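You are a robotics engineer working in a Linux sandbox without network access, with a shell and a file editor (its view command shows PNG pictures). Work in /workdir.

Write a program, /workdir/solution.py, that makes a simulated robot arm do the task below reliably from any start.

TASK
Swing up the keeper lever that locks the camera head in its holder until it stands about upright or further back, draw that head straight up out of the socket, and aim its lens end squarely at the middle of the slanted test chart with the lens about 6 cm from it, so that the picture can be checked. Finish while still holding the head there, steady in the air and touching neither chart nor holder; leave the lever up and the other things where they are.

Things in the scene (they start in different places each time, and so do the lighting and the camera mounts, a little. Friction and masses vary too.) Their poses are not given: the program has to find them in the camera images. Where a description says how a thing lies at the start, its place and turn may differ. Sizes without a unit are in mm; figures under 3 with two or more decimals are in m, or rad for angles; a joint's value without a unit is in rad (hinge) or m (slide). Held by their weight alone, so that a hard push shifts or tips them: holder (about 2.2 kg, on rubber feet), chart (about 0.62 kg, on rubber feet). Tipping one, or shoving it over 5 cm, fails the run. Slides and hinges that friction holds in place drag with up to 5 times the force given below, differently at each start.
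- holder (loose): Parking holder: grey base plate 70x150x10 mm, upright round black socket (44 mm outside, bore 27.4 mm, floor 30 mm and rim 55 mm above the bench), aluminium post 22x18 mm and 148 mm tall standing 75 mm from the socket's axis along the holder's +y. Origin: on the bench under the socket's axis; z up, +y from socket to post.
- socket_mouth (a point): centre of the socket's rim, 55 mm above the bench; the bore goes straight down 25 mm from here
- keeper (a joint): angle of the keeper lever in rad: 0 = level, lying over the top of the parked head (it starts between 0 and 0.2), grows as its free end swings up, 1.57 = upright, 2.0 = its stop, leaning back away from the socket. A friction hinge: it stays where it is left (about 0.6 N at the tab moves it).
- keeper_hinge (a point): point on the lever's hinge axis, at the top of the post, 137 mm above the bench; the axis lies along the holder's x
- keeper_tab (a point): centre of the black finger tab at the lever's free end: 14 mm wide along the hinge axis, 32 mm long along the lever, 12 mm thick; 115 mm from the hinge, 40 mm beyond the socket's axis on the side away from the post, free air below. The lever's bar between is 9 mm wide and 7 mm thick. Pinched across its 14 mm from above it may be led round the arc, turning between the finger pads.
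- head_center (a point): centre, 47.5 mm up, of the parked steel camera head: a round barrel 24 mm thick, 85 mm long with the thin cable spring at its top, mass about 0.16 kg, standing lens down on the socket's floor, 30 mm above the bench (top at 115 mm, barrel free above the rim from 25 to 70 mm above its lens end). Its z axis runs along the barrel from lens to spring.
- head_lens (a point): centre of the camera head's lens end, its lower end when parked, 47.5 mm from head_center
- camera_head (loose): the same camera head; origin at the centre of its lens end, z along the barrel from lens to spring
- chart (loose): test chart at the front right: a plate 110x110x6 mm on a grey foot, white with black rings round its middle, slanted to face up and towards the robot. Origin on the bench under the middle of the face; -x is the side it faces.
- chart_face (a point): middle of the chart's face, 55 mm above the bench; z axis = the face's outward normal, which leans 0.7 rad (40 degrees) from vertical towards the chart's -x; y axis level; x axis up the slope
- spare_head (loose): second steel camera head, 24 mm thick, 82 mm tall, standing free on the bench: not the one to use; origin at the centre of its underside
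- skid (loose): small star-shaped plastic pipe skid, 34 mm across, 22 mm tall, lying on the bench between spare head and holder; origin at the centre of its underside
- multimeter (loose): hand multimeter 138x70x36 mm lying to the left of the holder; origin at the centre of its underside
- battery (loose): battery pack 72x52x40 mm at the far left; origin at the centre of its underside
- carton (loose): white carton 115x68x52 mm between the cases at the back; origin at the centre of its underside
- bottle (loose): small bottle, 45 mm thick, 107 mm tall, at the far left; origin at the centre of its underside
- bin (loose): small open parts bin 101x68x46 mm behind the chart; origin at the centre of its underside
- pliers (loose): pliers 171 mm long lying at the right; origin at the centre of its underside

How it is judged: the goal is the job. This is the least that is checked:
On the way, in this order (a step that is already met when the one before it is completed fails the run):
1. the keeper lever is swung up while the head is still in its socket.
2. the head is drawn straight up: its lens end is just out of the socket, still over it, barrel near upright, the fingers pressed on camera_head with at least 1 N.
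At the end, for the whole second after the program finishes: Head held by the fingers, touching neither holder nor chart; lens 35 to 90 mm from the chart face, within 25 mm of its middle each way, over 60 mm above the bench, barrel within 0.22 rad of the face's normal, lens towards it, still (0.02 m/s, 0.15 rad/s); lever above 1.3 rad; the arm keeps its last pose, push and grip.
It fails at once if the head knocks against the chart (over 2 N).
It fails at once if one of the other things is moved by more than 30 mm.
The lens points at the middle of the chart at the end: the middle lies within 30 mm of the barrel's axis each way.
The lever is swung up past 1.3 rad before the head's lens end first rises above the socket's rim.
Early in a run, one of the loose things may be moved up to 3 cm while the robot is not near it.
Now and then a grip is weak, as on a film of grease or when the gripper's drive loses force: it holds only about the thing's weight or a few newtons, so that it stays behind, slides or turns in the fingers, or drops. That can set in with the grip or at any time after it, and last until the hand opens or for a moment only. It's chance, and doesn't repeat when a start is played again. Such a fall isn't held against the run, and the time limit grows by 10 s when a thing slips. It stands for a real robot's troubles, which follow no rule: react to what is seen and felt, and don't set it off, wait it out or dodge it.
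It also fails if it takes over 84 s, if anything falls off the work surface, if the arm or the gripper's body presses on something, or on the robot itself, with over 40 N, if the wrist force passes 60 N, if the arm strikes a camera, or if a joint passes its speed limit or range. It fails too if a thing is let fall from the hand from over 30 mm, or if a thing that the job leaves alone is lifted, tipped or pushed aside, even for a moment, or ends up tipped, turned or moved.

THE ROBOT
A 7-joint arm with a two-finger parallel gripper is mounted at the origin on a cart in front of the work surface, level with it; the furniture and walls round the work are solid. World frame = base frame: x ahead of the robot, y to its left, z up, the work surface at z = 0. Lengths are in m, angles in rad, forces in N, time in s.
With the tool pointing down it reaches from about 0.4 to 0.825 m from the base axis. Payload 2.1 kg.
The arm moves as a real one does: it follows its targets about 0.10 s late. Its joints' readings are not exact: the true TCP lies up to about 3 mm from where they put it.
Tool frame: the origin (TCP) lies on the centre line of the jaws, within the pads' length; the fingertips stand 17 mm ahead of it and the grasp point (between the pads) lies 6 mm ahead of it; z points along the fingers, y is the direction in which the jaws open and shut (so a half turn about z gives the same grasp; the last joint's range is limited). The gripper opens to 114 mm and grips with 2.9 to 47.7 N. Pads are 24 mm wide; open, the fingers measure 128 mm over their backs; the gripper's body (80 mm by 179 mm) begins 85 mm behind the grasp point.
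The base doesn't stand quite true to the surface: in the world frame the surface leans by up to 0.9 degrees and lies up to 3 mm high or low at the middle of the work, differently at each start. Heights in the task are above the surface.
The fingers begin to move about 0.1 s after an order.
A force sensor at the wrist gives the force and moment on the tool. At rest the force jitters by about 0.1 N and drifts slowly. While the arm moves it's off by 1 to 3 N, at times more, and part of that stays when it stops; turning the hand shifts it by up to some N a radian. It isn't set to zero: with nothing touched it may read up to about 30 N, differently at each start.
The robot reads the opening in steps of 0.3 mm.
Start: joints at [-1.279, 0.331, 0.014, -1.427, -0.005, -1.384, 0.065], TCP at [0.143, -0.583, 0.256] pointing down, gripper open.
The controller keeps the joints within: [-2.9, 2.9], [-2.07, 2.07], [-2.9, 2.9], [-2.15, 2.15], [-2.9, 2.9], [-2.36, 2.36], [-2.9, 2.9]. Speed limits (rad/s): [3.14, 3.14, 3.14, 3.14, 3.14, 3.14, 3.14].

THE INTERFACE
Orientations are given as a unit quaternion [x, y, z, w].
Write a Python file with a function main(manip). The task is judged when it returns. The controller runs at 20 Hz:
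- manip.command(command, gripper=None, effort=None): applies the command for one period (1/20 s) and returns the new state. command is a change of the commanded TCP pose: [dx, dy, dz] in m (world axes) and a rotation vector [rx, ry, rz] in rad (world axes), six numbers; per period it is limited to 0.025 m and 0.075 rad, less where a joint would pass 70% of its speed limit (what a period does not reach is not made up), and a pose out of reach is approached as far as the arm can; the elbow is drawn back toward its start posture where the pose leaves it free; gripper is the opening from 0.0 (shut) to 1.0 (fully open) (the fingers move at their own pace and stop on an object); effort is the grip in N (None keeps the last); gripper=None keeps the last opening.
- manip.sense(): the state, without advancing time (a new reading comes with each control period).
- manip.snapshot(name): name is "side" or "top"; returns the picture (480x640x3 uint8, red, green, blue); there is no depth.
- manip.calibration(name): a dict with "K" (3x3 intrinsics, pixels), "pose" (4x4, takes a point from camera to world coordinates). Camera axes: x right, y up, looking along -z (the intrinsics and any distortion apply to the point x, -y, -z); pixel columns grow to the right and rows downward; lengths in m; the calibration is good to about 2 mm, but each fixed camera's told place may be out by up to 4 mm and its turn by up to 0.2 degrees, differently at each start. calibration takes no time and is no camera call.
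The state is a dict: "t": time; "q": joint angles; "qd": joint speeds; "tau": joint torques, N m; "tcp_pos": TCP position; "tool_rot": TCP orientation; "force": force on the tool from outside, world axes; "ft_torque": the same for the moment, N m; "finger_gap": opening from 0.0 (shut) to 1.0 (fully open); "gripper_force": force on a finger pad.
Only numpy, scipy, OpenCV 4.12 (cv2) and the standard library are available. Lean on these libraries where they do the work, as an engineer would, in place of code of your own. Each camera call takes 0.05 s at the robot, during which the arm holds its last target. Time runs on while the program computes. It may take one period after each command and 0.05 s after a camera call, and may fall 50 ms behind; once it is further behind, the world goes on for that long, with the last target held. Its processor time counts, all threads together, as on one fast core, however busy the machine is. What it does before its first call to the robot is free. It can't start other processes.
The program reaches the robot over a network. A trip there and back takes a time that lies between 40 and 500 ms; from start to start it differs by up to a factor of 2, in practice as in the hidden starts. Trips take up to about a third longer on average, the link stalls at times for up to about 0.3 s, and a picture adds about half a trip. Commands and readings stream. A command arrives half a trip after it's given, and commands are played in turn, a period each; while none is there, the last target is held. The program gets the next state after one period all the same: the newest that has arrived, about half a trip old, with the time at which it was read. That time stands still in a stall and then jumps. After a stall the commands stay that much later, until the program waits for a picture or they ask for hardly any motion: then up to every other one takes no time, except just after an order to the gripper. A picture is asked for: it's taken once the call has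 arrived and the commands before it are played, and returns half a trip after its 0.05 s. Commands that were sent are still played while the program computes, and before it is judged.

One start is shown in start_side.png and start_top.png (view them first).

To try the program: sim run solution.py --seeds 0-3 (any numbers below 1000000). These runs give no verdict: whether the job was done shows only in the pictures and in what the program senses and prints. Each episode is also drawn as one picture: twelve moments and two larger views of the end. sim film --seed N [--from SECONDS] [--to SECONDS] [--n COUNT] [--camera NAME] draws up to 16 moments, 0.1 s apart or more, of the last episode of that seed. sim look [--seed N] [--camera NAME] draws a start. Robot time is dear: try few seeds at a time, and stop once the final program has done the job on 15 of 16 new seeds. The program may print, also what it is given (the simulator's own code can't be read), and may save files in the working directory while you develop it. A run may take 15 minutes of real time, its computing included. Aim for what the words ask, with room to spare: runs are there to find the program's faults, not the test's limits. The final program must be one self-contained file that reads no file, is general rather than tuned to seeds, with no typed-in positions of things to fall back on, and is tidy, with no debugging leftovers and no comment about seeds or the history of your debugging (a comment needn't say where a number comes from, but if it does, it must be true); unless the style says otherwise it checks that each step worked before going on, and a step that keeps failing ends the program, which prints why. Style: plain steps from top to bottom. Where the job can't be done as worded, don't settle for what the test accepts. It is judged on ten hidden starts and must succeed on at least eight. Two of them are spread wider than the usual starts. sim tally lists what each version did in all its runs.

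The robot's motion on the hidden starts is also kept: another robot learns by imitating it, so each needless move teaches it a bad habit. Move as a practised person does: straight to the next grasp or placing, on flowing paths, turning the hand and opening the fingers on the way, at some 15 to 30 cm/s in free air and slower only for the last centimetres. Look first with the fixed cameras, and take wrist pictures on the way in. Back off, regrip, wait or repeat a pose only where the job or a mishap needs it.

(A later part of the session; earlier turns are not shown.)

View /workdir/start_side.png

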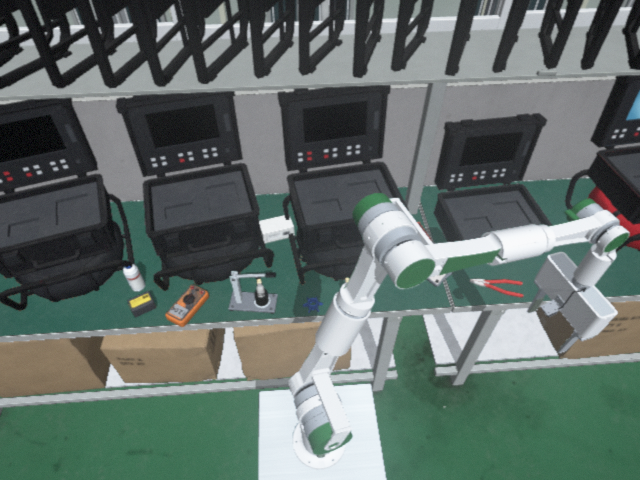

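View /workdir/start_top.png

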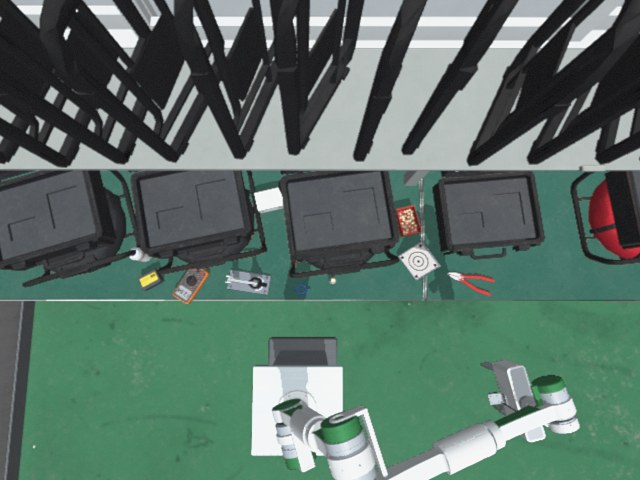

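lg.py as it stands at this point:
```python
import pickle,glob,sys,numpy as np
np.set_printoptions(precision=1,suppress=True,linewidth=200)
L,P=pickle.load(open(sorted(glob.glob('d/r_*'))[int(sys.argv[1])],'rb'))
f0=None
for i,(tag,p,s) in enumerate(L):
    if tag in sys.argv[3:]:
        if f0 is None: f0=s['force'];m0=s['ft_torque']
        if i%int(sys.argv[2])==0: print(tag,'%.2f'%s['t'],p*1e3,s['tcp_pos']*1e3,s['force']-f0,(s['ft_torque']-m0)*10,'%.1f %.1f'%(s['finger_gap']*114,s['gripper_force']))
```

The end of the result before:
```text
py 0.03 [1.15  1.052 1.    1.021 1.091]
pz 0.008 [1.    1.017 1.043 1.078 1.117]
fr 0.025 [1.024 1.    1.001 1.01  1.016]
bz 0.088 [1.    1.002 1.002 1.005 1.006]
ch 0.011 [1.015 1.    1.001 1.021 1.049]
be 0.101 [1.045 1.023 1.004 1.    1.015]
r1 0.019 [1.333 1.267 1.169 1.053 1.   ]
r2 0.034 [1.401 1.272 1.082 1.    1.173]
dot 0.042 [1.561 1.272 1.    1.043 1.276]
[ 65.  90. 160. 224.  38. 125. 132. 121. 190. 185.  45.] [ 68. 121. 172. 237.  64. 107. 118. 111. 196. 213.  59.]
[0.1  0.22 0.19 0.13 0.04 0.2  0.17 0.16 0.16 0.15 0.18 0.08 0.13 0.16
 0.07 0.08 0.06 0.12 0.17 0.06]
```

```bash
cd /workdir; cat > solution.py <<'E'
"""Swing up the keeper lever, draw the camera head out of its socket and aim it at the test chart."""
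import itertools

import cv2
import numpy as np
from scipy.interpolate import BSpline
from scipy.optimize import least_squares
from scipy.spatial.transform import Rotation

cv2.setNumThreads(1)

# The things (m, rad)
HINGE = np.array([0.0, 0.075, 0.137])  # in the holder's frame
TAB_RADIUS = 0.115
TAB_WIDTH = 0.014
SOCKET_FLOOR = 0.030
BARREL_WIDTH = 0.024
CHART_HEIGHT = 0.055
CHART_LEAN = 0.7

# The robot
PERIOD = 0.05
FULL_OPENING = 0.114
GRASP_POINT = np.array([0.0, 0.0, 0.006])  # in the tool frame
DOWN = Rotation.from_matrix([[0, -1, 0], [-1, 0, 0], [0, 0, -1]])  # fingers down, jaws along x
UP = np.array([0.0, 0.0, 1.0])

# The plan
HAND_LEAN = 0.33  # away from the post: clears the raised lever and keeps the chart within reach
LEVER_GOAL = 1.7
GRASP_HEIGHT = 0.050  # above the lens, near the head's centre
STANDOFF = 0.060
TAB_OPENING, TAB_GRIP = 0.040, 8.0
HEAD_OPENING, HEAD_GRIP = 0.048, 30.0
TRIES = 3


class StepFailed(Exception):
    """A step could not be done; the message says why."""


def rot(axis, angle):
    return Rotation.from_rotvec(np.eye(3)["xyz".index(axis)] * angle)


# ---------------------------------------------------------------- seeing

def box(xs, ys, zs):
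    return np.array(list(itertools.product(xs, ys, zs)), float)


def cylinder(radius, *zs):
    a = np.linspace(0, 2 * np.pi, 20, endpoint=False)
    return np.vstack([np.c_[radius * np.cos(a), radius * np.sin(a), np.full(20, z)] for z in zs])


class Holder:
    """Convex parts, back to front, with rough grey levels. Pose: x, y, yaw, lever angle."""
    body = [(box((-0.035, 0.035), (-0.045, 0.105), (0, 0.010)), 110),  # plate, its edge
            (box((-0.035, 0.035), (-0.045, 0.105), (0.010,)), 165),  # plate, its top
            (cylinder(0.026, 0.010, 0.013), 220),  # flange
            (cylinder(0.022, 0.013, 0.055), 45),  # socket
            (cylinder(0.012, 0.055, 0.090), 120),  # barrel
            (cylinder(0.006, 0.090, 0.115), 125),  # spring
            (box((-0.011, 0.011), (0.066, 0.084), (0.010, 0.148)), 120),  # post
            (box((-0.012, 0.012), (0.066, 0.084), (0.148,)), 200)]  # post, its top
    lever = [(box((-0.0045, 0.0045), (-0.100, 0), (-0.0035, 0.0035)), 205),  # bar
             (box((-0.007, 0.007), (-0.131, -0.100), (-0.006, 0.006)), 50)]  # tab
    greys = np.array([65.0] + [grey for _, grey in body + lever])
    steps = np.array([0.0015, 0.0015, 0.025, 0.02])

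    @classmethod
    def parts(cls, pose):
        x, y, yaw, angle = pose
        turn, swing = rot("z", yaw).as_matrix(), rot("x", -angle).as_matrix()
        local = [p for p, _ in cls.body] + [p @ swing.T + HINGE for p, _ in cls.lever]
        return [p @ turn.T + (x, y, 0) for p in local]


class Chart:
    """Plate, rings and dots in the frame of the face. Pose: x, y, yaw."""
    face = [(box((-0.055, 0.055), (-0.055, 0.055), (-0.006, 0)), 140),
            (box((-0.053, 0.053), (-0.053, 0.053), (0,)), 215),
            (cylinder(0.036, 0), 70), (cylinder(0.033, 0), 215),
            (cylinder(0.0195, 0), 70), (cylinder(0.0165, 0), 215),
            (cylinder(0.004, 0), 50)]
    face += [(box((-0.004, 0.004), (-0.004, 0.004), (0,)) + corner, 50)
             for corner in box((-0.042, 0.042), (-0.042, 0.042), (0,))]
    greys = np.array([65.0] + [grey for _, grey in face])
    steps = np.array([0.0015, 0.0015, 0.025])

    @classmethod
    def parts(cls, pose):
        x, y, yaw = pose
        turn = (rot("z", yaw) * rot("y", -CHART_LEAN)).as_matrix()
        return [p @ turn.T + (x, y, CHART_HEIGHT) for p, _ in cls.face]


class View:
    """One picture. Its grey is the weakest colour channel: the green mat and the black cases are both dark."""

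    def __init__(self, manip, name):
        self.image = manip.snapshot(name)
        self.grey = cv2.GaussianBlur(self.image.min(axis=2).astype(np.float32), (0, 0), 0.6)
        camera = manip.calibration(name)
        self.projection = camera["K"] @ np.diag([1, -1, -1]) @ np.linalg.inv(camera["pose"])[:3]

    def project(self, points):
        h = points @ self.projection[:, :3].T + self.projection[:, 3]
        return h[..., :2] / h[..., 2:]

    def window(self, parts, margin):
        pixels = self.project(np.vstack(parts))
        size = np.array(self.grey.shape[::-1])
        low = np.clip(pixels.min(0) - margin, 0, size - 8).astype(int)
        return low, np.clip(pixels.max(0) + margin + 1, low + 8, size).astype(int)

    def crop(self, window):
        (u0, v0), (u1, v1) = window
        return self.grey[v0:v1, u0:u1]

    def labels(self, parts, window, fine=4):
        """Which part is seen where in the window (0: none), on a grid finer than the pixels."""
        low, high = window
        canvas = np.zeros((high - low)[::-1] * fine, np.uint8)
        for label, points in enumerate(parts, 1):
            pixels = (self.project(points) - low + 0.5) * fine - 0.5
            cv2.fillConvexPoly(canvas, cv2.convexHull(np.rint(pixels * 16).astype(np.int32)), label, shift=4)
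        return canvas


def paint(labels, greys, fine=4):
    """The picture that the camera would take of the labelled parts."""
    table = np.zeros(256, np.float32)
    table[:len(greys)] = greys
    picture = cv2.resize(cv2.LUT(labels, table), None, fx=1 / fine, fy=1 / fine, interpolation=cv2.INTER_AREA)
    return cv2.GaussianBlur(picture, (0, 0), 0.8)


def search(views, model, xs, ys, variants, tile=0.2):
    """Rough pose: slide the painted model over the bench in all views, for each variant of the rest of its pose."""
    best_score, best_pose = -np.inf, None
    for y in np.arange(*ys, tile):
        grid = np.stack(np.meshgrid(np.arange(*xs, 0.003), np.arange(y, y + tile, 0.003), [0.0]), -1)[:, :, 0]
        middle = grid.mean((0, 1))
        shifts = [(view.project(grid) - view.project(middle)).astype(np.float32) for view in views]
        for variant in variants:
            parts = model.parts(np.r_[middle[:2], variant])
            score = 0
            for view, shift in zip(views, shifts):
                low, high = view.window(parts, 3)
                template = paint(view.labels(parts, (low, high), 2), model.greys, 2)
                start = np.maximum(low + shift.min((0, 1)), 0).astype(int)
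                area = view.crop((start, (high + shift.max((0, 1)) + 2).astype(int)))
                match = cv2.matchTemplate(area, template, cv2.TM_CCOEFF_NORMED)
                score = score + cv2.remap(match, shift + (low - start).astype(np.float32), None, cv2.INTER_LINEAR)
            peak = np.unravel_index(score.argmax(), score.shape)
            if score[peak] > best_score:
                best_score, best_pose = score[peak], np.r_[grid[peak][:2], variant]
    return best_pose


def fit(view, model, pose, free=3):
    """Refine the first `free` numbers of a pose in one view. Returns the pose and its correlation with the picture."""
    pose = np.array(pose, float)
    steps = np.diag(model.steps)[:free]
    each = np.eye(len(model.greys))
    for _ in range(2):
        window = view.window(model.parts(pose), 6)
        labels = view.labels(model.parts(pose), window)
        cover = np.stack([paint(labels, one) for one in each], -1)
        near = cv2.dilate(np.uint8(cover[..., 0] < 0.9), np.ones((5, 5))) > 0
        seen, cover = view.crop(window)[near], cover[near]

        # The parts' grey levels in this light; shaded and hidden pixels count for little.
        greys = model.greys
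        for _ in range(3):
            weighted = cover.T / (1 + ((cover @ greys - seen) / 25) ** 2)
            greys = np.linalg.solve(weighted @ cover + 2 * each, weighted @ seen + 2 * model.greys)

        def misfit(change):
            return paint(view.labels(model.parts(pose + change @ steps), window), greys)[near] - seen

        def slopes(change):
            return np.stack([misfit(change + half) - misfit(change - half) for half in np.eye(free) / 2], 1)

        result = least_squares(misfit, np.zeros(free), slopes, loss="soft_l1", f_scale=10,
                               max_nfev=6, xtol=0.02, ftol=1e-3)
        pose += result.x @ steps
    return pose, np.corrcoef(result.fun + seen, seen)[0, 1]


def agree(top_pose, top_match, side_pose, side_match):
    difference = top_pose - side_pose
    print("fit", top_pose, side_pose, round(top_match, 2), round(side_match, 2))
    return min(top_match, side_match) > 0.55 and np.hypot(*difference[:2]) < 0.022 and abs(difference[2]) < 0.12


def find_holder(manip, lever_angles):
    """The holder's pose from both cameras, and its pose as the top camera alone sees it."""
    variants = list(itertools.product(np.arange(-0.75, 0.76, 0.15), lever_angles))
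    for _ in range(TRIES):
        top, side = View(manip, "top"), View(manip, "side")
        rough = search([top, side], Holder, (0.38, 0.66), (-0.2, 0.39), variants)
        side_pose, side_match = fit(side, Holder, rough, free=4)
        top_pose, top_match = fit(top, Holder, np.r_[rough[:3], side_pose[3]])
        if agree(top_pose, top_match, side_pose, side_match):
            return 0.55 * top_pose + 0.45 * side_pose, top_pose
    raise StepFailed("the holder was not found in the pictures")


def recheck_holder(manip, pose, top_pose):
    """The holder's pose, brought up to date if the top camera shows that it has been moved."""
    top = View(manip, "top")
    x, y, yaw, angle = top_pose
    variants = [(yaw + turn, angle) for turn in (-0.3, -0.15, 0, 0.15, 0.3)]
    rough = search([top], Holder, (x - 0.05, x + 0.05), (y - 0.05, y + 0.04), variants, tile=0.1)
    new_pose, match = max((fit(top, Holder, start) for start in (top_pose, rough)), key=lambda found: found[1])
    change = new_pose - top_pose
    print("recheck", change, match)
    if match < 0.55:
        raise StepFailed("the holder is no longer to be seen")
    if np.hypot(*change[:2]) < 0.003 and abs(change[2]) < 0.04:
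        return pose
    return new_pose


def find_chart(manip):
    for _ in range(TRIES):
        top, side = View(manip, "top"), View(manip, "side")
        rough = search([top, side], Chart, (0.38, 0.68), (-0.7, -0.11), np.arange(-2.1, 0.1, 0.15))
        (top_pose, top_match), (side_pose, side_match) = fit(top, Chart, rough), fit(side, Chart, rough)
        if agree(top_pose, top_match, side_pose, side_match):
            return 0.55 * top_pose + 0.45 * side_pose
    raise StepFailed("the chart was not found in the pictures")


# ---------------------------------------------------------------- moving

def curve(*corners):
    """Points along a smooth path from the first corner to the last that rounds off those between."""
    count, degree = len(corners), min(2, len(corners) - 1)
    knots = np.r_[[0] * degree, np.linspace(0, 1, count - degree + 1), [1] * degree]
    return BSpline(knots, np.array(corners), degree)(np.linspace(0, 1, 300))


class Arm:
    """Keeps the commanded grasp point and hand orientation, and leads them along paths."""

    def __init__(self, manip):
        self.manip = manip
        self.take_bearings()

    def take_bearings(self):
        """With the arm at rest and touching nothing, its commanded pose is the one that it reads."""
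        self.state = self.manip.sense()
        self.point, self.turn = self.read_point, Rotation.from_quat(self.state["tool_rot"])

    @property
    def read_point(self):
        return self.state["tcp_pos"] + Rotation.from_quat(self.state["tool_rot"]).apply(GRASP_POINT)

    @property
    def gap(self):
        return self.state["finger_gap"] * FULL_OPENING

    def holds(self, width):
        return abs(self.gap - width) < 0.003

    def step(self, point, turn, opening=None, effort=None):
        shift = (point - turn.apply(GRASP_POINT)) - (self.point - self.turn.apply(GRASP_POINT))
        command = np.r_[shift, (turn * self.turn.inv()).as_rotvec()]
        self.state = self.manip.command(command, None if opening is None else opening / FULL_OPENING, effort)
        self.point, self.turn = point, turn

    def wait(self, done, seconds, opening=None, effort=None):
        """Stay in place until done() is true, or for the given time at most."""
        for _ in range(round(seconds / PERIOD)):
            self.step(self.point, self.turn, opening, effort)
            if done():
                return True
        return False

    def follow(self, path, turn=None, turning=(0, 1), speed=0.28, slow_start=0, slow_end=0, opening=None, stop=None):
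        """Follow a path, slowly over the given lengths at its ends, turning the hand over the share `turning` of it.

        Returns False if stop() ended the move early.
        """
        acceleration, slow, turn_rate = 0.6, 0.07, 1.1
        along = np.r_[0, np.cumsum(np.linalg.norm(np.diff(path, axis=0), axis=1) + 1e-9)]
        left = along[-1] - along
        open_road = np.maximum(np.minimum(along - slow_start, left - slow_end), 0)
        speeds = np.sqrt(np.minimum(2 * acceleration * np.minimum(along, left), slow ** 2 + 2 * acceleration * open_road))
        speeds = np.minimum(speeds, speed)
        times = np.r_[0, np.cumsum(2 * np.diff(along) / (speeds[1:] + speeds[:-1]))]

        first = self.turn
        spin = np.zeros(3) if turn is None else (turn * first.inv()).as_rotvec()
        spin_from, spin_to = np.interp(np.array(turning) * along[-1], along, times)
        stretch = max(1, 1.5 * np.linalg.norm(spin) / (turn_rate * (spin_to - spin_from)))
        for now in np.linspace(0, times[-1], int(np.ceil(times[-1] * stretch / PERIOD)) + 1)[1:]:
            share = np.clip((now - spin_from) / (spin_to - spin_from), 0, 1)
            point = np.array([np.interp(now, times, axis) for axis in path.T])
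            self.step(point, Rotation.from_rotvec(spin * share ** 2 * (3 - 2 * share)) * first, opening)
            if stop and stop():
                return False
        return True

    def grip(self, width, effort):
        """Shut the fingers. Returns how far the thing has drawn the yielding arm aside along the jaws."""
        self.wait(lambda: self.gap < width + 0.002, 2.0, opening=0.0, effort=effort)
        self.wait(lambda: False, 0.1)
        jaws = self.turn.apply([0, 1, 0])
        return jaws * ((self.read_point - self.point) @ jaws)

    def release(self, opening):
        self.wait(lambda: self.gap > opening - 0.015, 1.5, opening=opening, effort=HEAD_GRIP)


# ---------------------------------------------------------------- the job

def in_holder(holder, point):
    return rot("z", holder[2]).apply(point) + (holder[0], holder[1], 0)


def tab_at(holder, angle):
    return in_holder(holder, HINGE + TAB_RADIUS * np.array([0, -np.cos(angle), np.sin(angle)]))


def hand_at(holder):
    """Jaws along the hinge, for the tab and for the head alike."""
    return rot("z", holder[2]) * rot("x", HAND_LEAN) * DOWN


def reach_tab(arm, holder, top_pose):
    """Go to the tab, with a last look at the holder just before the hand hides it. Returns the holder's pose."""
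    lookout = tab_at(holder, holder[3])
    lookout = np.array([lookout[0], holder[1] - 0.17, max(lookout[2] + 0.06, 0.23)])
    bend = np.array([lookout[0] - 0.03, 0.3 * lookout[1] + 0.7 * arm.point[1], max(lookout[2], arm.point[2])])
    arm.follow(curve(arm.point, bend, lookout), hand_at(holder), opening=TAB_OPENING)
    holder = recheck_holder(arm.manip, holder, top_pose)
    arm.take_bearings()
    tab, hand = tab_at(holder, holder[3]), hand_at(holder)
    arm.follow(curve(arm.point, tab - 0.07 * hand.apply(UP), tab), hand, turning=(0, 0.7), slow_end=0.015)
    return holder


def swing_lever(arm, holder):
    """Pinch the tab and lead it round its arc. Returns whether it came along; corrects the holder's place by feel."""
    aside = arm.grip(TAB_WIDTH, TAB_GRIP)
    print("tab", aside, arm.gap)
    if not arm.holds(TAB_WIDTH):
        return False
    holder[:2] += aside[:2]
    arc = np.array([tab_at(holder, angle) for angle in np.linspace(holder[3], LEVER_GOAL, 300)])
    arc -= np.outer(np.clip(np.linspace(1, -30, 300), 0, 1), aside)
    if not arm.follow(arc, speed=0.15, slow_start=0.005, stop=lambda: arm.gap < 0.006):
        return False
    arm.wait(lambda: np.linalg.norm(arm.read_point - arm.point) < 0.015, 1.0)
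    return arm.holds(TAB_WIDTH)


def stand_aside(arm):
    """Take the hand up and to the right, where the arm hides the holder from neither camera."""
    above = np.r_[arm.point[:2], 0.29] + (0, -0.03, 0)
    arm.follow(curve(arm.point, above, (0.42, -0.25, 0.29), (0.33, -0.46, 0.27)))


def aim_pose(chart):
    """Grasp point and hand orientation that put the lens squarely before the chart, and the face's normal."""
    normal = (rot("z", chart[2]) * rot("y", -CHART_LEAN)).apply(UP)
    point = np.r_[chart[:2], CHART_HEIGHT] + (STANDOFF + GRASP_HEIGHT) * normal
    return point, rot("z", chart[2] + np.pi / 2) * rot("x", HAND_LEAN - CHART_LEAN) * DOWN, normal


def do_job(manip):
    # 1. Find the holder and swing its lever up.
    holder, top_pose = find_holder(manip, [0.1])
    arm = Arm(manip)
    for _ in range(TRIES):
        holder = reach_tab(arm, holder, top_pose)
        swung = swing_lever(arm, holder)
        arm.release(HEAD_OPENING)
        if swung:
            break
        print("The tab is not between the fingers: looking at the lever again.")
        stand_aside(arm)
        holder, top_pose = find_holder(manip, np.arange(0.1, 2.0, 0.3))
    else:
        raise StepFailed("the lever could not be swung up")

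    # 2. Grip the head; look at the chart while the fingers shut.
    grasp = in_holder(holder, (0, 0, SOCKET_FLOOR + GRASP_HEIGHT))
    back = -hand_at(holder).apply(UP)
    arm.follow(curve(arm.point, in_holder(holder, (0, -0.01, 0.24)), grasp + 0.06 * back, grasp), slow_end=0.02)
    arm.step(arm.point, arm.turn, opening=0.0, effort=HEAD_GRIP)
    chart = find_chart(manip)
    aside = arm.grip(BARREL_WIDTH, HEAD_GRIP)
    print("head", aside, arm.gap)
    grasp += aside
    point, hand, normal = aim_pose(chart)
    path = curve(arm.point, grasp, grasp + 0.08 * UP, grasp + (0, -0.03, 0.14), point + 0.09 * normal, point)
    ok = arm.follow(path, hand, turning=(0.2, 0.9), slow_start=0.03, slow_end=0.015, stop=lambda: not arm.holds(BARREL_WIDTH))
    arm.wait(lambda: False, 0.5)
    print("end", ok, arm.gap, arm.read_point - point, arm.state["q"])
    View(manip, "top"), View(manip, "side")


def main(manip):
    try:
        do_job(manip)
    except StepFailed as why:
        print(f"Stopped: {why}.")
E
cat > wrap.txt <<'E'

_main=main
def main(manip):
    import pickle,time
    np.set_printoptions(precision=4,suppress=True,linewidth=200)
    LOG=[];PICS=[]
    class M:
        def sense(s): return manip.sense()
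        def calibration(s,n): return manip.calibration(n)
        def snapshot(s,n):
            im=manip.snapshot(n);PICS.append((n,im,manip.calibration(n),manip.sense()));return im
        def command(s,c,g=None,e=None):
            st=manip.command(c,g,e);LOG.append((c,g,e,st));return st
    try:
        _main(M())
    finally:
        fn='d/r_%d.pk'%(time.time()*1000);print(fn)
        pickle.dump((LOG,PICS),open(fn,'wb'))
E
cat > go.sh <<'E'
cat solution.py wrap.txt > dbg.py; sim run dbg.py --seeds $1 | grep -v -e 'printed:'
E
bash go.sh 0-5
```

```text
seed 0: ran (15.85 s, 0.22 s of it while the program computed)
  peaks (forces smoothed over 0.04 s; joint_speed as a share of its limit): {'wrist_N': 5.88, 'joint_speed': 0.24}
    fit [ 0.4536  0.0724 -0.2865  0.1004] [ 0.4489  0.074  -0.283   0.1004] 0.93 0.92
    recheck [0.0001 0.0001 0.0022 0.    ] 0.9341987519056426
    tab [ 0.0002 -0.0001 -0.    ] 0.014070776818742295
    fit [ 0.514  -0.3681 -1.0209] [ 0.5043 -0.3628 -1.0282] 0.73 0.83
    head [ 0.0001 -0.     -0.    ] 0.023834172978685928
    end True 0.023834172978685928 [-0.0003 -0.0002  0.0002] [-0.1835  0.192  -0.2227 -1.959  -0.2615 -0.7107  0.8053]
    d/r_1799222052467.pk
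seed 1: ran (15.92 s, 0.19 s of it while the program computed)
  peaks (forces smoothed over 0.04 s; joint_speed as a share of its limit): {'wrist_N': 10.38, 'joint_speed': 0.29}
    fit [0.5098 0.0359 0.1052 0.2412] [0.5113 0.028  0.0791 0.2412] 0.81 0.9
    recheck [ 0.     -0.0001  0.0013  0.    ] 0.8104148335309641
    tab [ 0.0013  0.0001 -0.    ] 0.014070776818742295
    fit [ 0.4807 -0.3576 -1.1539] [ 0.4842 -0.366  -1.1596] 0.84 0.93
    head [ 0.0002  0.     -0.    ] 0.023834172978685928
    end True 0.023834172978685928 [-0.001   0.0009 -0.0005] [-0.2074  0.1569 -0.1614 -2.0018 -0.3444 -0.753   1.0197]
    d/r_1799222053345.pk
seed 2: ran (14.06 s, 0.2 s of it while the program computed)
  peaks (forces smoothed over 0.04 s; joint_speed as a share of its limit): {'wrist_N': 6.46, 'joint_speed': 0.21}
    fit [ 0.5002  0.0982 -0.1764  0.1987] [ 0.5027  0.104  -0.1797  0.1987] 0.92 0.88
    recheck [-0.0001 -0.0006 -0.0008  0.    ] 0.917748051142909
    tab [-0.0029  0.0005  0.    ] 0.014070776818742295
    fit [ 0.5533 -0.4336 -1.2425] [ 0.5511 -0.426  -1.2441] 0.98 0.98
    head [-0.0001  0.      0.    ] 0.02440849039985908
    end False 0.0005743174211731548 [-0.0337  0.4352  0.0629] [ 0.0272  0.1322 -0.0256 -1.7997  0.3557 -1.1785  1.6173]
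    d/r_1799222071034.pk
seed 3: ran (16.37 s, 0.18 s of it while the program computed)
  peaks (forces smoothed over 0.04 s; joint_speed as a share of its limit): {'wrist_N': 8.32, 'joint_speed': 0.29}
    fit [ 0.4885  0.0348 -0.1868  0.1573] [ 0.4881  0.0362 -0.1782  0.1573] 0.87 0.92
    recheck [-0.0002 -0.     -0.0039  0.    ] 0.8775406529561941
    tab [-0.0005  0.0001  0.    ] 0.014070776818742295
    fit [ 0.4811 -0.4072 -1.3219] [ 0.4793 -0.4056 -1.3242] 0.95 0.98
    head [ 0.0002 -0.     -0.    ] 0.023834172978685928
    end True 0.023834172978685928 [-0.0001  0.0009 -0.0002] [-0.2461  0.2405 -0.1795 -1.9037 -0.3431 -0.7996  1.1242]
    d/r_1799222052488.pk
seed 4: ran (15.17 s, 0.23 s of it while the program computed)
  peaks (forces smoothed over 0.04 s; joint_speed as a share of its limit): {'wrist_N': 8.73, 'joint_speed': 0.26}
    fit [ 0.4519  0.0714 -0.1782  0.2034] [ 0.4556  0.0701 -0.1835  0.2034] 0.93 0.95
    recheck [0.0001 0.0002 0.0026 0.    ] 0.9339971216096713
    tab [ 0.0015 -0.0003 -0.    ] 0.014070776818742295
    fit [ 0.5424 -0.4347 -0.9649] [ 0.5482 -0.4349 -0.9575] 0.98 0.98
    head [ 0.0006 -0.0001 -0.    ] 0.023834172978685928
    end True 0.023834172978685928 [-0.0002  0.0002  0.    ] [-0.3525  0.3    -0.1766 -1.8137 -0.1589 -0.7056  0.555 ]
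    d/r_1799222077045.pk
seed 5: ran (16.25 s, 0.19 s of it while the program computed)
  peaks (forces smoothed over 0.04 s; joint_speed as a share of its limit): {'wrist_N': 7.97, 'joint_speed': 0.26}
    fit [ 0.5065  0.0547 -0.1257  0.0556] [ 0.5079  0.0551 -0.1396  0.0556] 0.84 0.85
    recheck [-0.      0.0001 -0.0014  0.    ] 0.831407927368805
    tab [ 0.0009 -0.0001  0.    ] 0.014070776818742295
    fit [ 0.5121 -0.4079 -1.2059] [ 0.5113 -0.4078 -1.2141] 0.94 0.96
    head [ 0.0002 -0.      0.    ] 0.023834172978685928
    end True 0.023834172978685928 [ 0.0001  0.001  -0.0001] [-0.2617  0.2647 -0.1699 -1.8698 -0.3079 -0.7707  0.9863]
    d/r_1799222081079.pk
seed 0 drawn, picture: /workdir/pics/film_32_0.png
seed 1 drawn, picture: /workdir/pics/film_32_1.png
seed 2 drawn, picture: /workdir/pics/film_32_2.png
seed 3 drawn, picture: /workdir/pics/film_32_3.png
seed 4 drawn, picture: /workdir/pics/film_32_4.png
seed 5 drawn, picture: /workdir/pics/film_32_5.png
6 run
```

```bash
cd /workdir; cat > lg.py <<'E'
import pickle,glob,sys,numpy as np
np.set_printoptions(precision=1,suppress=True,linewidth=200)
L,P=pickle.load(open(sys.argv[1],'rb'))
f0=None
for i,(c,g,e,s) in enumerate(L):
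    if float(sys.argv[2])<=s['t']<=float(sys.argv[3]):
        if f0 is None: f0=s['force'];m0=s['ft_torque']
        if i%int(sys.argv[4])==0: print('%.2f'%s['t'],c[:3]*1e3,s['tcp_pos']*1e3,s['force']-f0,(s['ft_torque']-m0)*10,'%.1f %.1f'%(s['finger_gap']*114,s['gripper_force']))
E
python3 lg.py d/r_1799222071034.pk 10 14 1
cat > cv.py <<'E'
import pickle,glob,sys
from solution import *
np.set_printoptions(precision=4,suppress=True,linewidth=200)
class M:
    def __init__(s,p): s.p=p
    def snapshot(s,n): return s.p[1]
    def calibration(s,n): return s.p[2]
if __name__=='__main__':
  for f in sorted(glob.glob('d/r_*'))[-8:]:
    L,P=pickle.load(open(f,'rb'));print(f)
    for p in P[:5]:
        if p[0]=='top':
            v=View(M(p),'top');print('  ',round(p[3]['t'],1),fit(v,Chart,search([v],Chart,(.38,.68),(-.7,-.11),np.arange(-1.6,-.7,.15))))
E
python3 cv.py; sim film --seed 2 --from 11.5 --to 14 --n 6 --camera top
```

View /workdir/pics/film_32_2.png

```text
10.32 [0. 0. 0.] [498.   99.2  85.7] [0. 0. 0.] [0. 0. 0.] 24.4 5.8
10.38 [0. 0. 0.] [498.   99.2  85.7] [-0.2  0.2  0.2] [ 0.  -0.   0.1] 24.4 5.8
10.43 [0. 0. 0.] [498.   99.2  85.7] [-0.2  0.   0.2] [-0.  -0.1  0. ] 24.4 5.8
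10.47 [-0.   0.   0.7] [498.   99.3  85.6] [-0.1 -0.2 -0.2] [-0.3 -0.   0. ] 24.4 5.8
10.53 [-0.   0.   2.2] [498.   99.3  85.6] [-0.2  0.  -0.1] [-0.2  0.   0. ] 24.4 5.8
10.57 [-0.   0.   3.4] [498.   99.3  85.5] [ 0.  -0.   0.1] [-0.1 -0.   0. ] 24.4 5.8
10.62 [-0.   0.   3.5] [498.   99.3  85.5] [-0.  -0.1  0.1] [-0.3  0.   0. ] 24.4 5.8
10.68 [-0.   0.   3.5] [498.   99.4  85.4] [ 0.2 -0.  -0. ] [-0.5  0.1  0. ] 24.4 5.8
10.72 [-0.   0.   3.5] [498.1  99.4  85.4] [ 0.1  0.1 -0. ] [-0.8  0.1 -0. ] 24.4 5.8
10.78 [-0.   0.   3.5] [498.1  99.6  85.4] [ 0.8 -0.2 -0.7] [-1.1 -0.9 -0.3] 24.4 5.8
10.82 [-0.   0.   3.5] [496.9  99.8  86.2] [ 0.5 -0.4 -1.4] [-1.2 -3.8 -0.9] 24.4 5.8
10.88 [-0.   0.   3.5] [496.9  99.6  89. ] [ 1.1  0.2 -0.5] [-0.9 -4.2 -1.2] 24.4 5.8
10.93 [-0.   0.   3.5] [496.9  99.1  92.6] [ 1.6 -0.3 -0.1] [-0.9 -3.4 -0.9] 24.4 5.8
10.97 [-0.   0.   4.4] [496.8  98.6  96.5] [ 1.3  0.6 -0.2] [-0.8 -2.5 -0.7] 24.4 5.8
11.03 [-0.  -0.   5.8] [496.8  98.5 100.3] [ 0.5 -0.  -0.3] [-0.9 -2.2 -0.6] 24.4 5.8
11.07 [-0.  -0.2  7.3] [496.9  98.8 104.2] [1.  0.1 0.1] [-0.8 -1.9 -0.6] 24.4 5.8
11.12 [ 0.  -0.5  8.7] [496.9  99.  108. ] [ 0.1  0.5 -0.3] [-0.8 -1.6 -0.6] 24.4 5.8
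11.18 [ 0.  -1.2 10.1] [497.   99.2 111.8] [ 0.3  0.5 -1.1] [-0.8 -1.6 -0.4] 24.4 5.8
11.22 [ 0.  -2.1 11.5] [497.   99.3 115.8] [ 0.8 -0.3 -0.5] [-0.8 -1.5 -0.4] 24.4 5.8
11.28 [-0.  -3.4 12.7] [496.9  99.4 120.6] [ 0.5  1.2 -0.4] [-0.7 -1.3 -0.5] 24.1 5.8
11.32 [ 0.  -4.8 12.9] [496.8  99.4 126.6] [-0.8 -0.2 -1.9] [-0.7 -1.  -0.3] 24.1 5.8
11.38 [ 0.1 -7.3 11.5] [496.7  99.3 134. ] [ 0.3 -1.9 -1.3] [-1.7 -0.6 -0.2] 23.3 5.2
11.43 [  0.3 -12.    6.6] [496.3  99.1 142.9] [ 1.2  1.4 -0.2] [-0.4  0.  -0.1] 10.1 0.0
11.47 [0. 0. 0.] [495.7  98.9 153.1] [-0.2  0.5 -0.3] [-0.4  0.  -0. ] 3.4 0.0
11.53 [0. 0. 0.] [494.8  98.4 164.7] [ 0.3  0.9 -2.4] [ 0.4 -0.2 -0. ] 1.1 0.0
11.57 [0. 0. 0.] [493.9  95.2 177.1] [ 0.6  0.4 -1. ] [0.2 0.3 0.1] 0.6 0.0
11.62 [0. 0. 0.] [494.4  90.3 189.6] [ 1.1  1.  -1.5] [ 0.4 -0.1 -0.1] 0.6 0.0
11.68 [0. 0. 0.] [495.2  83.1 200.3] [-1.5  0.8 -0.5] [0.8 0.2 0.1] 0.6 0.0
11.72 [0. 0. 0.] [496.6  73.7 206.1] [-0.2  0.8  1.9] [-0.7 -0.1  0.1] 0.6 0.0
11.78 [0. 0. 0.] [498.1  65.7 207.5] [-0.1 -3.   0.6] [-2.9  0.3 -0.1] 0.6 0.0
11.82 [0. 0. 0.] [497.9  65.4 207.7] [-0.1 -0.7 -0. ] [-0.3 -0.   0. ] 0.6 0.0
11.88 [0. 0. 0.] [496.3  67.5 207.7] [ 0.5 -0.4  0. ] [-0.3  0.1  0. ] 0.6 0.0
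11.93 [0. 0. 0.] [495.4  70.2 207.7] [ 0.2  0.1 -0.3] [-0.2 -0.1 -0.1] 0.6 0.0
d/r_1799221842961.pk
   0.3 (array([ 0.4724, -0.4609, -1.388 ]), np.float64(0.9856167866976373))
   3.9 (array([ 0.4961, -0.4633, -1.39  ]), np.float64(0.9858308231556429))
   12.5 (array([ 0.4961, -0.4633, -1.3915]), np.float64(0.9856854156157865))
d/r_1799221881955.pk
   0.3 (array([ 0.4638, -0.3445, -1.0363]), np.float64(0.9772327213517931))
   4.2 (array([ 0.4824, -0.3367, -1.0275]), np.float64(0.8148633801032902))
   13.0 (array([ 0.4824, -0.3367, -1.0283]), np.float64(0.8152118013854411))
d/r_1799222052467.pk
   0.2 (array([ 0.5109, -0.3507, -1.0191]), np.float64(0.7724801374595033))
   3.6 (array([ 0.5112, -0.351 , -1.0258]), np.float64(0.7709759993420618))
   9.6 (array([ 0.514 , -0.368 , -1.0197]), np.float64(0.7287136903353721))
d/r_1799222052488.pk
   0.3 (array([ 0.4602, -0.3988, -1.3146]), np.float64(0.9538232238256305))
   4.0 (array([ 0.4811, -0.4063, -1.3213]), np.float64(0.7393274888597658))
   10.2 (array([ 0.481 , -0.4071, -1.3185]), np.float64(0.9475761207367657))
d/r_1799222053345.pk
   0.3 (array([ 0.4572, -0.3474, -1.1442]), np.float64(0.9737338193601067))
   3.9 (array([ 0.5696, -0.3279, -0.6548]), np.float64(0.6304566230064769))
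   10.0 (array([ 0.4803, -0.3576, -1.1529]), np.float64(0.8468977591820339))
d/r_1799222071034.pk
   0.3 (array([ 0.5385, -0.444 , -1.2413]), np.float64(0.984443002058842))
   3.9 (array([ 0.5534, -0.4338, -1.2416]), np.float64(0.9606705735971699))
   9.8 (array([ 0.5532, -0.4337, -1.2398]), np.float64(0.9783066047531151))
d/r_1799222077045.pk
   0.2 (array([ 0.5246, -0.4258, -0.9682]), np.float64(0.9778864412417394))
   3.5 (array([ 0.5424, -0.4347, -0.9649]), np.float64(0.980830493442768))
   9.2 (array([ 0.5424, -0.4347, -0.964 ]), np.float64(0.9809639410446367))
d/r_1799222081079.pk
   0.3 (array([ 0.5376, -0.4195, -1.2101]), np.float64(0.9549104217400314))
   3.9 (array([ 0.5377, -0.4197, -1.2107]), np.float64(0.9415262934513324))
   10.1 (array([ 0.5123, -0.4083, -1.2181]), np.float64(0.9390432635362665))
picture: /workdir/pics/part_1_2.png
```

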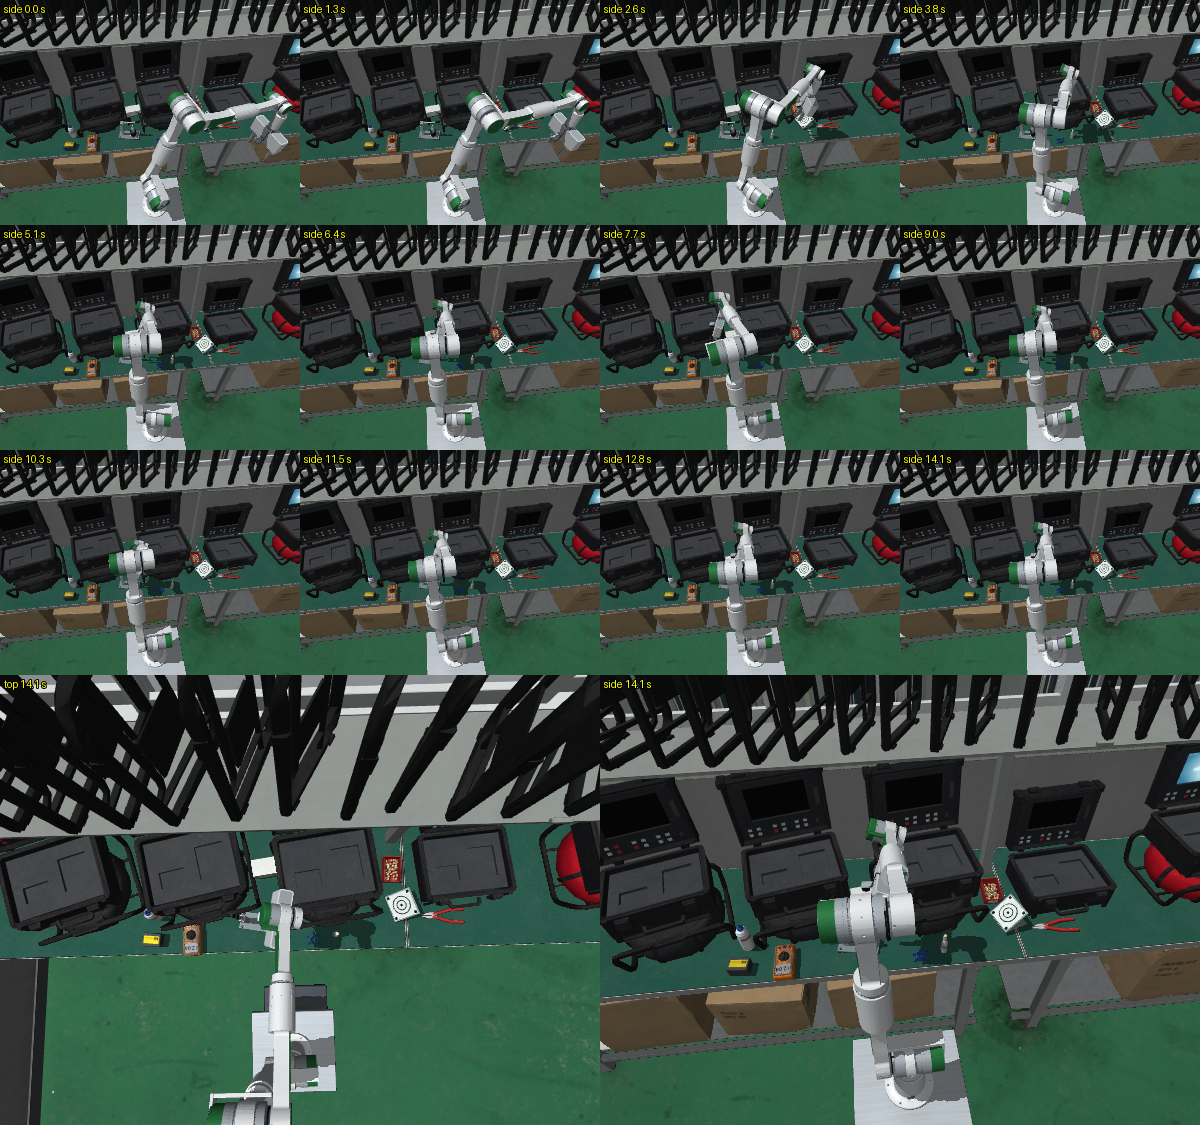

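```bash
cd /workdir; python3 - <<'E'
s=open('solution.py').read()
a=s.index("    # 2. Grip the head");b=s.index("def main(")
s=s[:a]+'''    # 2. Grip the head; look at the chart while the fingers shut.
    grasp = in_holder(holder, (0, 0, SOCKET_FLOOR + GRASP_HEIGHT))
    back = -hand_at(holder).apply(UP)
    arm.follow(curve(arm.point, in_holder(holder, (0, -0.01, 0.24)), grasp + 0.06 * back, grasp), slow_end=0.02)
    for _ in range(TRIES):
        arm.step(arm.point, arm.turn, opening=0.0, effort=HEAD_GRIP)
        chart = find_chart(manip)
        aside = arm.grip(BARREL_WIDTH, HEAD_GRIP)
        print("head", aside, arm.gap, arm.state["gripper_force"])
        if arm.state["gripper_force"] < HEAD_GRIP / 2:
            arm.release(HEAD_OPENING)
            continue
        grasp += aside
        point, hand, normal = aim_pose(chart)
        path = curve(arm.point, grasp, grasp + 0.08 * UP, grasp + (0, -0.03, 0.14), point + 0.09 * normal, point)
        ok = arm.follow(path, hand, turning=(0.2, 0.9), slow_start=0.03, slow_end=0.015, stop=lambda: not arm.holds(BARREL_WIDTH))
        if not ok: print("LOST", arm.read_point - grasp); stand_aside(arm)
        break
    arm.wait(lambda: False, 0.5)
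    print("end", ok, arm.gap, arm.read_point - point, arm.state["q"])
    View(manip, "top"), View(manip, "side")


'''+s[b:]
open('solution.py','w').write(s)
s=open('wrap.txt').read()
s=s.replace("        fn=","""        e=None;w=[]
        for c,g,ef,st in LOG:
            gap=st['finger_gap']*114
            if 13<gap<15 and 1<st['gripper_force']<7 or 23<gap<25 and 1<st['gripper_force']<28: w.append((round(st['t'],2),round(float(st['gripper_force']),1)))
        if len(w)>3: print('WEAK',len(w),w[:3],w[-2:])
        fn=""")
open('wrap.txt','w').write(s)
E
bash go.sh 7-22 | grep -v -e drawn -e recheck
```

```text
seed 7: ran (15.25 s, 0.31 s of it while the program computed)
  peaks (forces smoothed over 0.04 s; joint_speed as a share of its limit): {'wrist_N': 7.17, 'joint_speed': 0.23}
    fit [ 0.5105  0.0755 -0.1608  0.1582] [ 0.5123  0.0775 -0.1519  0.1582] 0.92 0.93
    tab [-0.0019  0.0003 -0.    ] 0.014070776818742295
    fit [ 0.4856 -0.4487 -1.2858] [ 0.4812 -0.4463 -1.2939] 0.98 0.97
    head [ 0. -0.  0.] 0.023834172978685928 29.968088921159506
    end True 0.023834172978685928 [ 0.0011  0.0019 -0.0002] [-0.3153  0.2796 -0.1934 -1.8533 -0.2958 -0.7724  0.9805]
    d/r_1799222184466.pk
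seed 8: ran (16.05 s, 0.24 s of it while the program computed)
  peaks (forces smoothed over 0.04 s; joint_speed as a share of its limit): {'wrist_N': 8.05, 'joint_speed': 0.31}
    fit [ 0.4476  0.21   -0.028   0.1624] [ 0.4488  0.2054 -0.0303  0.1624] 0.95 0.91
    tab [ 0.0009 -0.      0.    ] 0.014070776818742295
    fit [ 0.4815 -0.4222 -1.3355] [ 0.4846 -0.429  -1.3392] 0.98 0.98
    head [-0.0001  0.     -0.    ] 0.023834172978685928 29.999086260795593
    end True 0.023834172978685928 [ 0.0003  0.0002 -0.0011] [-0.2074  0.2878 -0.264  -1.8547 -0.2922 -0.7949  1.0725]
    d/r_1799222186581.pk
seed 9: ran (16.86 s, 0.23 s of it while the program computed)
  peaks (forces smoothed over 0.04 s; joint_speed as a share of its limit): {'wrist_N': 6.86, 'joint_speed': 0.24}
    fit [ 0.4579  0.1366 -0.2736  0.1302] [ 0.4488  0.1408 -0.2457  0.1302] 0.92 0.91
    tab [ 0.0001 -0.      0.    ] 0.014070776818742295
    fit [ 0.4824 -0.3368 -1.0368] [ 0.4743 -0.3298 -1.0401] 0.82 0.93
    head [-0.0002  0.0001 -0.    ] 0.023834172978685928 29.996147453784943
    end True 0.023834172978685928 [-0.0004  0.0002 -0.0001] [-0.0509  0.124  -0.2997 -2.0431 -0.2999 -0.7162  0.8993]
    d/r_1799222186994.pk
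seed 10: ran (16.97 s, 0.23 s of it while the program computed)
  peaks (forces smoothed over 0.04 s; joint_speed as a share of its limit): {'wrist_N': 8.55, 'joint_speed': 0.21}
    fit [0.5439 0.0827 0.0332 0.0907] [0.5434 0.0863 0.0361 0.0907] 0.79 0.87
    tab [0.0006 0.     0.    ] 0.014070776818742295
    fit [ 0.5027 -0.4694 -1.2236] [ 0.5008 -0.4648 -1.2229] 0.94 0.96
    head [0.0002 0.     0.    ] 0.023834172978685928 29.985687397420406
    end True 0.023834172978685928 [-0.0001  0.0009  0.0001] [-0.3673  0.311  -0.1791 -1.8072 -0.2571 -0.7581  0.8575]
    d/r_1799222184663.pk
seed 11: ran (16.67 s, 0.23 s of it while the program computed)
  peaks (forces smoothed over 0.04 s; joint_speed as a share of its limit): {'wrist_N': 6.98, 'joint_speed': 0.26}
    fit [ 0.5287  0.046  -0.2796  0.1886] [ 0.5398  0.0513 -0.2879  0.1886] 0.85 0.76
    tab [ 0.0006 -0.0002 -0.    ] 0.014070776818742295
    fit [ 0.482  -0.3443 -1.1079] [ 0.4931 -0.3408 -1.101 ] 0.78 0.94
    head [ 0.0005 -0.0001 -0.    ] 0.023834172978685928 29.96821037493646
    end True 0.023834172978685928 [-0.0007  0.0002 -0.0002] [-0.1808  0.1372 -0.159  -2.0232 -0.3441 -0.7439  0.998 ]
    d/r_1799222213246.pk
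seed 12: ran (15.77 s, 0.23 s of it while the program computed)
  peaks (forces smoothed over 0.04 s; joint_speed as a share of its limit): {'wrist_N': 7.05, 'joint_speed': 0.21}
    fit [ 0.4558  0.1788 -0.1541  0.1377] [ 0.4517  0.1792 -0.1352  0.1377] 0.97 0.93
    tab [ 0.0011 -0.0002 -0.    ] 0.014070776818742295
    fit [ 0.5251 -0.4377 -1.2516] [ 0.5285 -0.4372 -1.2529] 0.97 0.94
    head [ 0.0006 -0.0001 -0.    ] 0.023834172978685928 29.881562143564224
    end True 0.023834172978685928 [ 0.0003  0.0003 -0.0001] [-0.2548  0.3403 -0.2245 -1.7758 -0.2595 -0.7891  0.9587]
    d/r_1799222211298.pk
seed 13: ran (16.21 s, 0.23 s of it while the program computed)
  peaks (forces smoothed over 0.04 s; joint_speed as a share of its limit): {'wrist_N': 6.86, 'joint_speed': 0.22}
    fit [ 0.4507  0.1204 -0.0862  0.1612] [ 0.4477  0.1197 -0.092   0.1612] 0.95 0.95
    tab [-0.0001  0.     -0.    ] 0.014070776818742295
    fit [ 0.4588 -0.4719 -1.3698] [ 0.4535 -0.4719 -1.3703] 0.97 0.93
    head [ 0. -0.  0.] 0.023834172978685928 29.981700824573636
    end True 0.023834172978685928 [-0.      0.0004 -0.0002] [-0.3207  0.2937 -0.2484 -1.8418 -0.2771 -0.779   0.9966]
    d/r_1799222214003.pk
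seed 14: ran (15.34 s, 0.2 s of it while the program computed)
  peaks (forces smoothed over 0.04 s; joint_speed as a share of its limit): {'wrist_N': 8.23, 'joint_speed': 0.26}
    fit [0.4677 0.0434 0.015  0.0953] [0.4676 0.0402 0.0128 0.0953] 0.85 0.92
    tab [0.0022 0.     0.    ] 0.014070776818742295
    fit [ 0.5169 -0.4436 -1.3429] [ 0.5195 -0.4458 -1.345 ] 0.98 0.94
    head [0.0006 0.     0.    ] 0.023834172978685928 29.855183511972427
    end True 0.023834172978685928 [-0.0003  0.0002  0.    ] [-0.2948  0.3436 -0.175  -1.7671 -0.3066 -0.8229  1.0787]
    d/r_1799222210522.pk
seed 15: ran (18.02 s, 0.36 s of it while the program computed)
  peaks (forces smoothed over 0.04 s; joint_speed as a share of its limit): {'wrist_N': 6.79, 'joint_speed': 0.22}
    fit [0.4609 0.1627 0.1623 0.0827] [0.4583 0.1607 0.1646 0.0827] 0.97 0.92
    tab [ 0.0016  0.0003 -0.    ] 0.014070776818742295
    fit [ 0.5784 -0.3711 -1.0907] [ 0.5695 -0.3709 -1.0977] 0.69 0.68
    head [ 0.0005  0.0001 -0.    ] 0.024121331689272503 9.589154720306396
    fit [ 0.5779 -0.3711 -1.0751] [ 0.5694 -0.3708 -1.0915] 0.68 0.68
    head [ 0.0003  0.0001 -0.    ] 0.023834172978685928 29.927191212773323
    end True 0.023834172978685928 [ 0.0006  0.0015 -0.    ] [-0.1679  0.3185 -0.1941 -1.8001 -0.2628 -0.7692  0.9035]
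    WEAK 10 [(5.83, 2.7), (10.68, 9.6), (10.72, 9.6)] [(11.03, 9.6), (11.07, 9.6)]
    d/r_1799222248767.pk
seed 16: ran (16.48 s, 0.25 s of it while the program computed)
  peaks (forces smoothed over 0.04 s; joint_speed as a share of its limit): {'wrist_N': 9.61, 'joint_speed': 0.2}
    fit [ 0.4665  0.172  -0.0246  0.0698] [ 0.4717  0.1732 -0.03    0.0698] 0.93 0.92
    tab [ 0.0004 -0.      0.    ] 0.014070776818742295
    fit [ 0.5003 -0.4778 -1.2538] [ 0.5094 -0.4775 -1.2532] 0.91 0.95
    head [ 0.0001 -0.      0.    ] 0.023834172978685928 29.992399513721466
    end True 0.023834172978685928 [ 0.0004  0.0003 -0.    ] [-0.3395  0.3443 -0.2256 -1.7687 -0.2308 -0.7679  0.8584]
    d/r_1799222240272.pk
seed 17: ran (17.31 s, 0.23 s of it while the program computed)
  peaks (forces smoothed over 0.04 s; joint_speed as a share of its limit): {'wrist_N': 7.28, 'joint_speed': 0.21}
    fit [0.4474 0.1419 0.122  0.1234] [0.4509 0.1371 0.1294 0.1234] 0.9 0.92
    tab [0.0018 0.0002 0.    ] 0.014070776818742295
    fit [ 0.4587 -0.4613 -1.2895] [ 0.4591 -0.4672 -1.2929] 0.99 0.96
    head [0.0005 0.0001 0.    ] 0.023834172978685928 29.98177919536829
    end True 0.023834172978685928 [ 0.0002  0.001  -0.    ] [-0.3061  0.2723 -0.2652 -1.8685 -0.254  -0.7503  0.9029]
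    d/r_1799222244445.pk
seed 18: ran (15.48 s, 0.21 s of it while the program computed)
  peaks (forces smoothed over 0.04 s; joint_speed as a share of its limit): {'wrist_N': 10.13, 'joint_speed': 0.26}
    fit [0.5286 0.0695 0.2833 0.1561] [0.5296 0.0704 0.3079 0.1561] 0.91 0.9
    tab [-0.0033 -0.001   0.    ] 0.014070776818742295
    fit [ 0.5349 -0.3698 -1.1344] [ 0.5342 -0.3713 -1.1589] 0.78 0.76
    head [ 0.001   0.0003 -0.    ] 0.023834172978685928 29.934327229857445
    end True 0.023834172978685928 [0.0003 0.002  0.0002] [-0.1982  0.2553 -0.1625 -1.8789 -0.3084 -0.7724  0.9925]
    d/r_1799222243314.pk
seed 19: ran (15.87 s, 0.23 s of it while the program computed)
  peaks (forces smoothed over 0.04 s; joint_speed as a share of its limit): {'wrist_N': 4.42, 'joint_speed': 0.21}
    fit [ 0.4465  0.1672 -0.2569  0.0724] [ 0.448   0.1648 -0.2614  0.0724] 0.94 0.93
    tab [-0.0015  0.0004  0.    ] 0.014070776818742295
    fit [ 0.4742 -0.4904 -1.2223] [ 0.4731 -0.4929 -1.2323] 0.93 0.96
    head [ 0.0001 -0.     -0.    ] 0.023834172978685928 29.937057942152023
    end True 0.023834172978685928 [ 0.0013  0.0012 -0.0011] [-0.3586  0.3173 -0.2658 -1.8107 -0.1946 -0.7339  0.7539]
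    d/r_1799222271072.pk
seed 20: ran (16.07 s, 0.22 s of it while the program computed)
  peaks (forces smoothed over 0.04 s; joint_speed as a share of its limit): {'wrist_N': 13.66, 'joint_speed': 0.2}
    fit [0.507  0.0984 0.1702 0.0798] [0.5099 0.1012 0.1668 0.0798] 0.92 0.89
    tab [ 0.0013  0.0002 -0.    ] 0.014070776818742295
    fit [ 0.4635 -0.484  -1.357 ] [ 0.4684 -0.4825 -1.2927] 0.87 0.68
    head [ 0.0002  0.     -0.    ] 0.023834172978685928 29.8319286305923
    end True 0.023834172978685928 [-0.0001  0.0002 -0.    ] [-0.3719  0.3029 -0.2142 -1.8238 -0.2684 -0.7682  0.9317]
    d/r_1799222272102.pk
seed 21: ran (16.25 s, 0.22 s of it while the program computed)
  peaks (forces smoothed over 0.04 s; joint_speed as a share of its limit): {'wrist_N': 6.84, 'joint_speed': 0.24}
    fit [ 0.461   0.1768 -0.2908  0.1804] [ 0.4516  0.1706 -0.2813  0.1804] 0.91 0.87
    tab [ 0.0029 -0.0008  0.    ] 0.014070776818742295
    fit [ 0.4888 -0.4391 -1.3561] [ 0.4816 -0.4418 -1.3621] 0.97 0.93
    head [ 0.0007 -0.0002  0.    ] 0.023834172978685928 29.92032676935196
    end True 0.023834172978685928 [ 0.0015 -0.0002  0.0001] [-0.2434  0.3077 -0.2502 -1.8242 -0.2857 -0.7994  1.0646]
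    d/r_1799222274114.pk
seed 22: ran (16.08 s, 0.22 s of it while the program computed)
  peaks (forces smoothed over 0.04 s; joint_speed as a share of its limit): {'wrist_N': 11.82, 'joint_speed': 0.25}
    fit [0.4834 0.1032 0.0924 0.0473] [0.4802 0.1046 0.0938 0.0473] 0.96 0.94
    tab [ 0.0023  0.0002 -0.    ] 0.014070776818742295
    fit [ 0.5211 -0.4362 -1.1835] [ 0.52   -0.434  -1.1819] 0.99 0.98
    head [ 0.0005  0.     -0.    ] 0.023834172978685928 29.99954044818878
    end True 0.023834172978685928 [ 0.      0.0006 -0.0001] [-0.2937  0.3043 -0.1948 -1.8187 -0.2591 -0.7584  0.8774]
    d/r_1799222278572.pk
16 run
```

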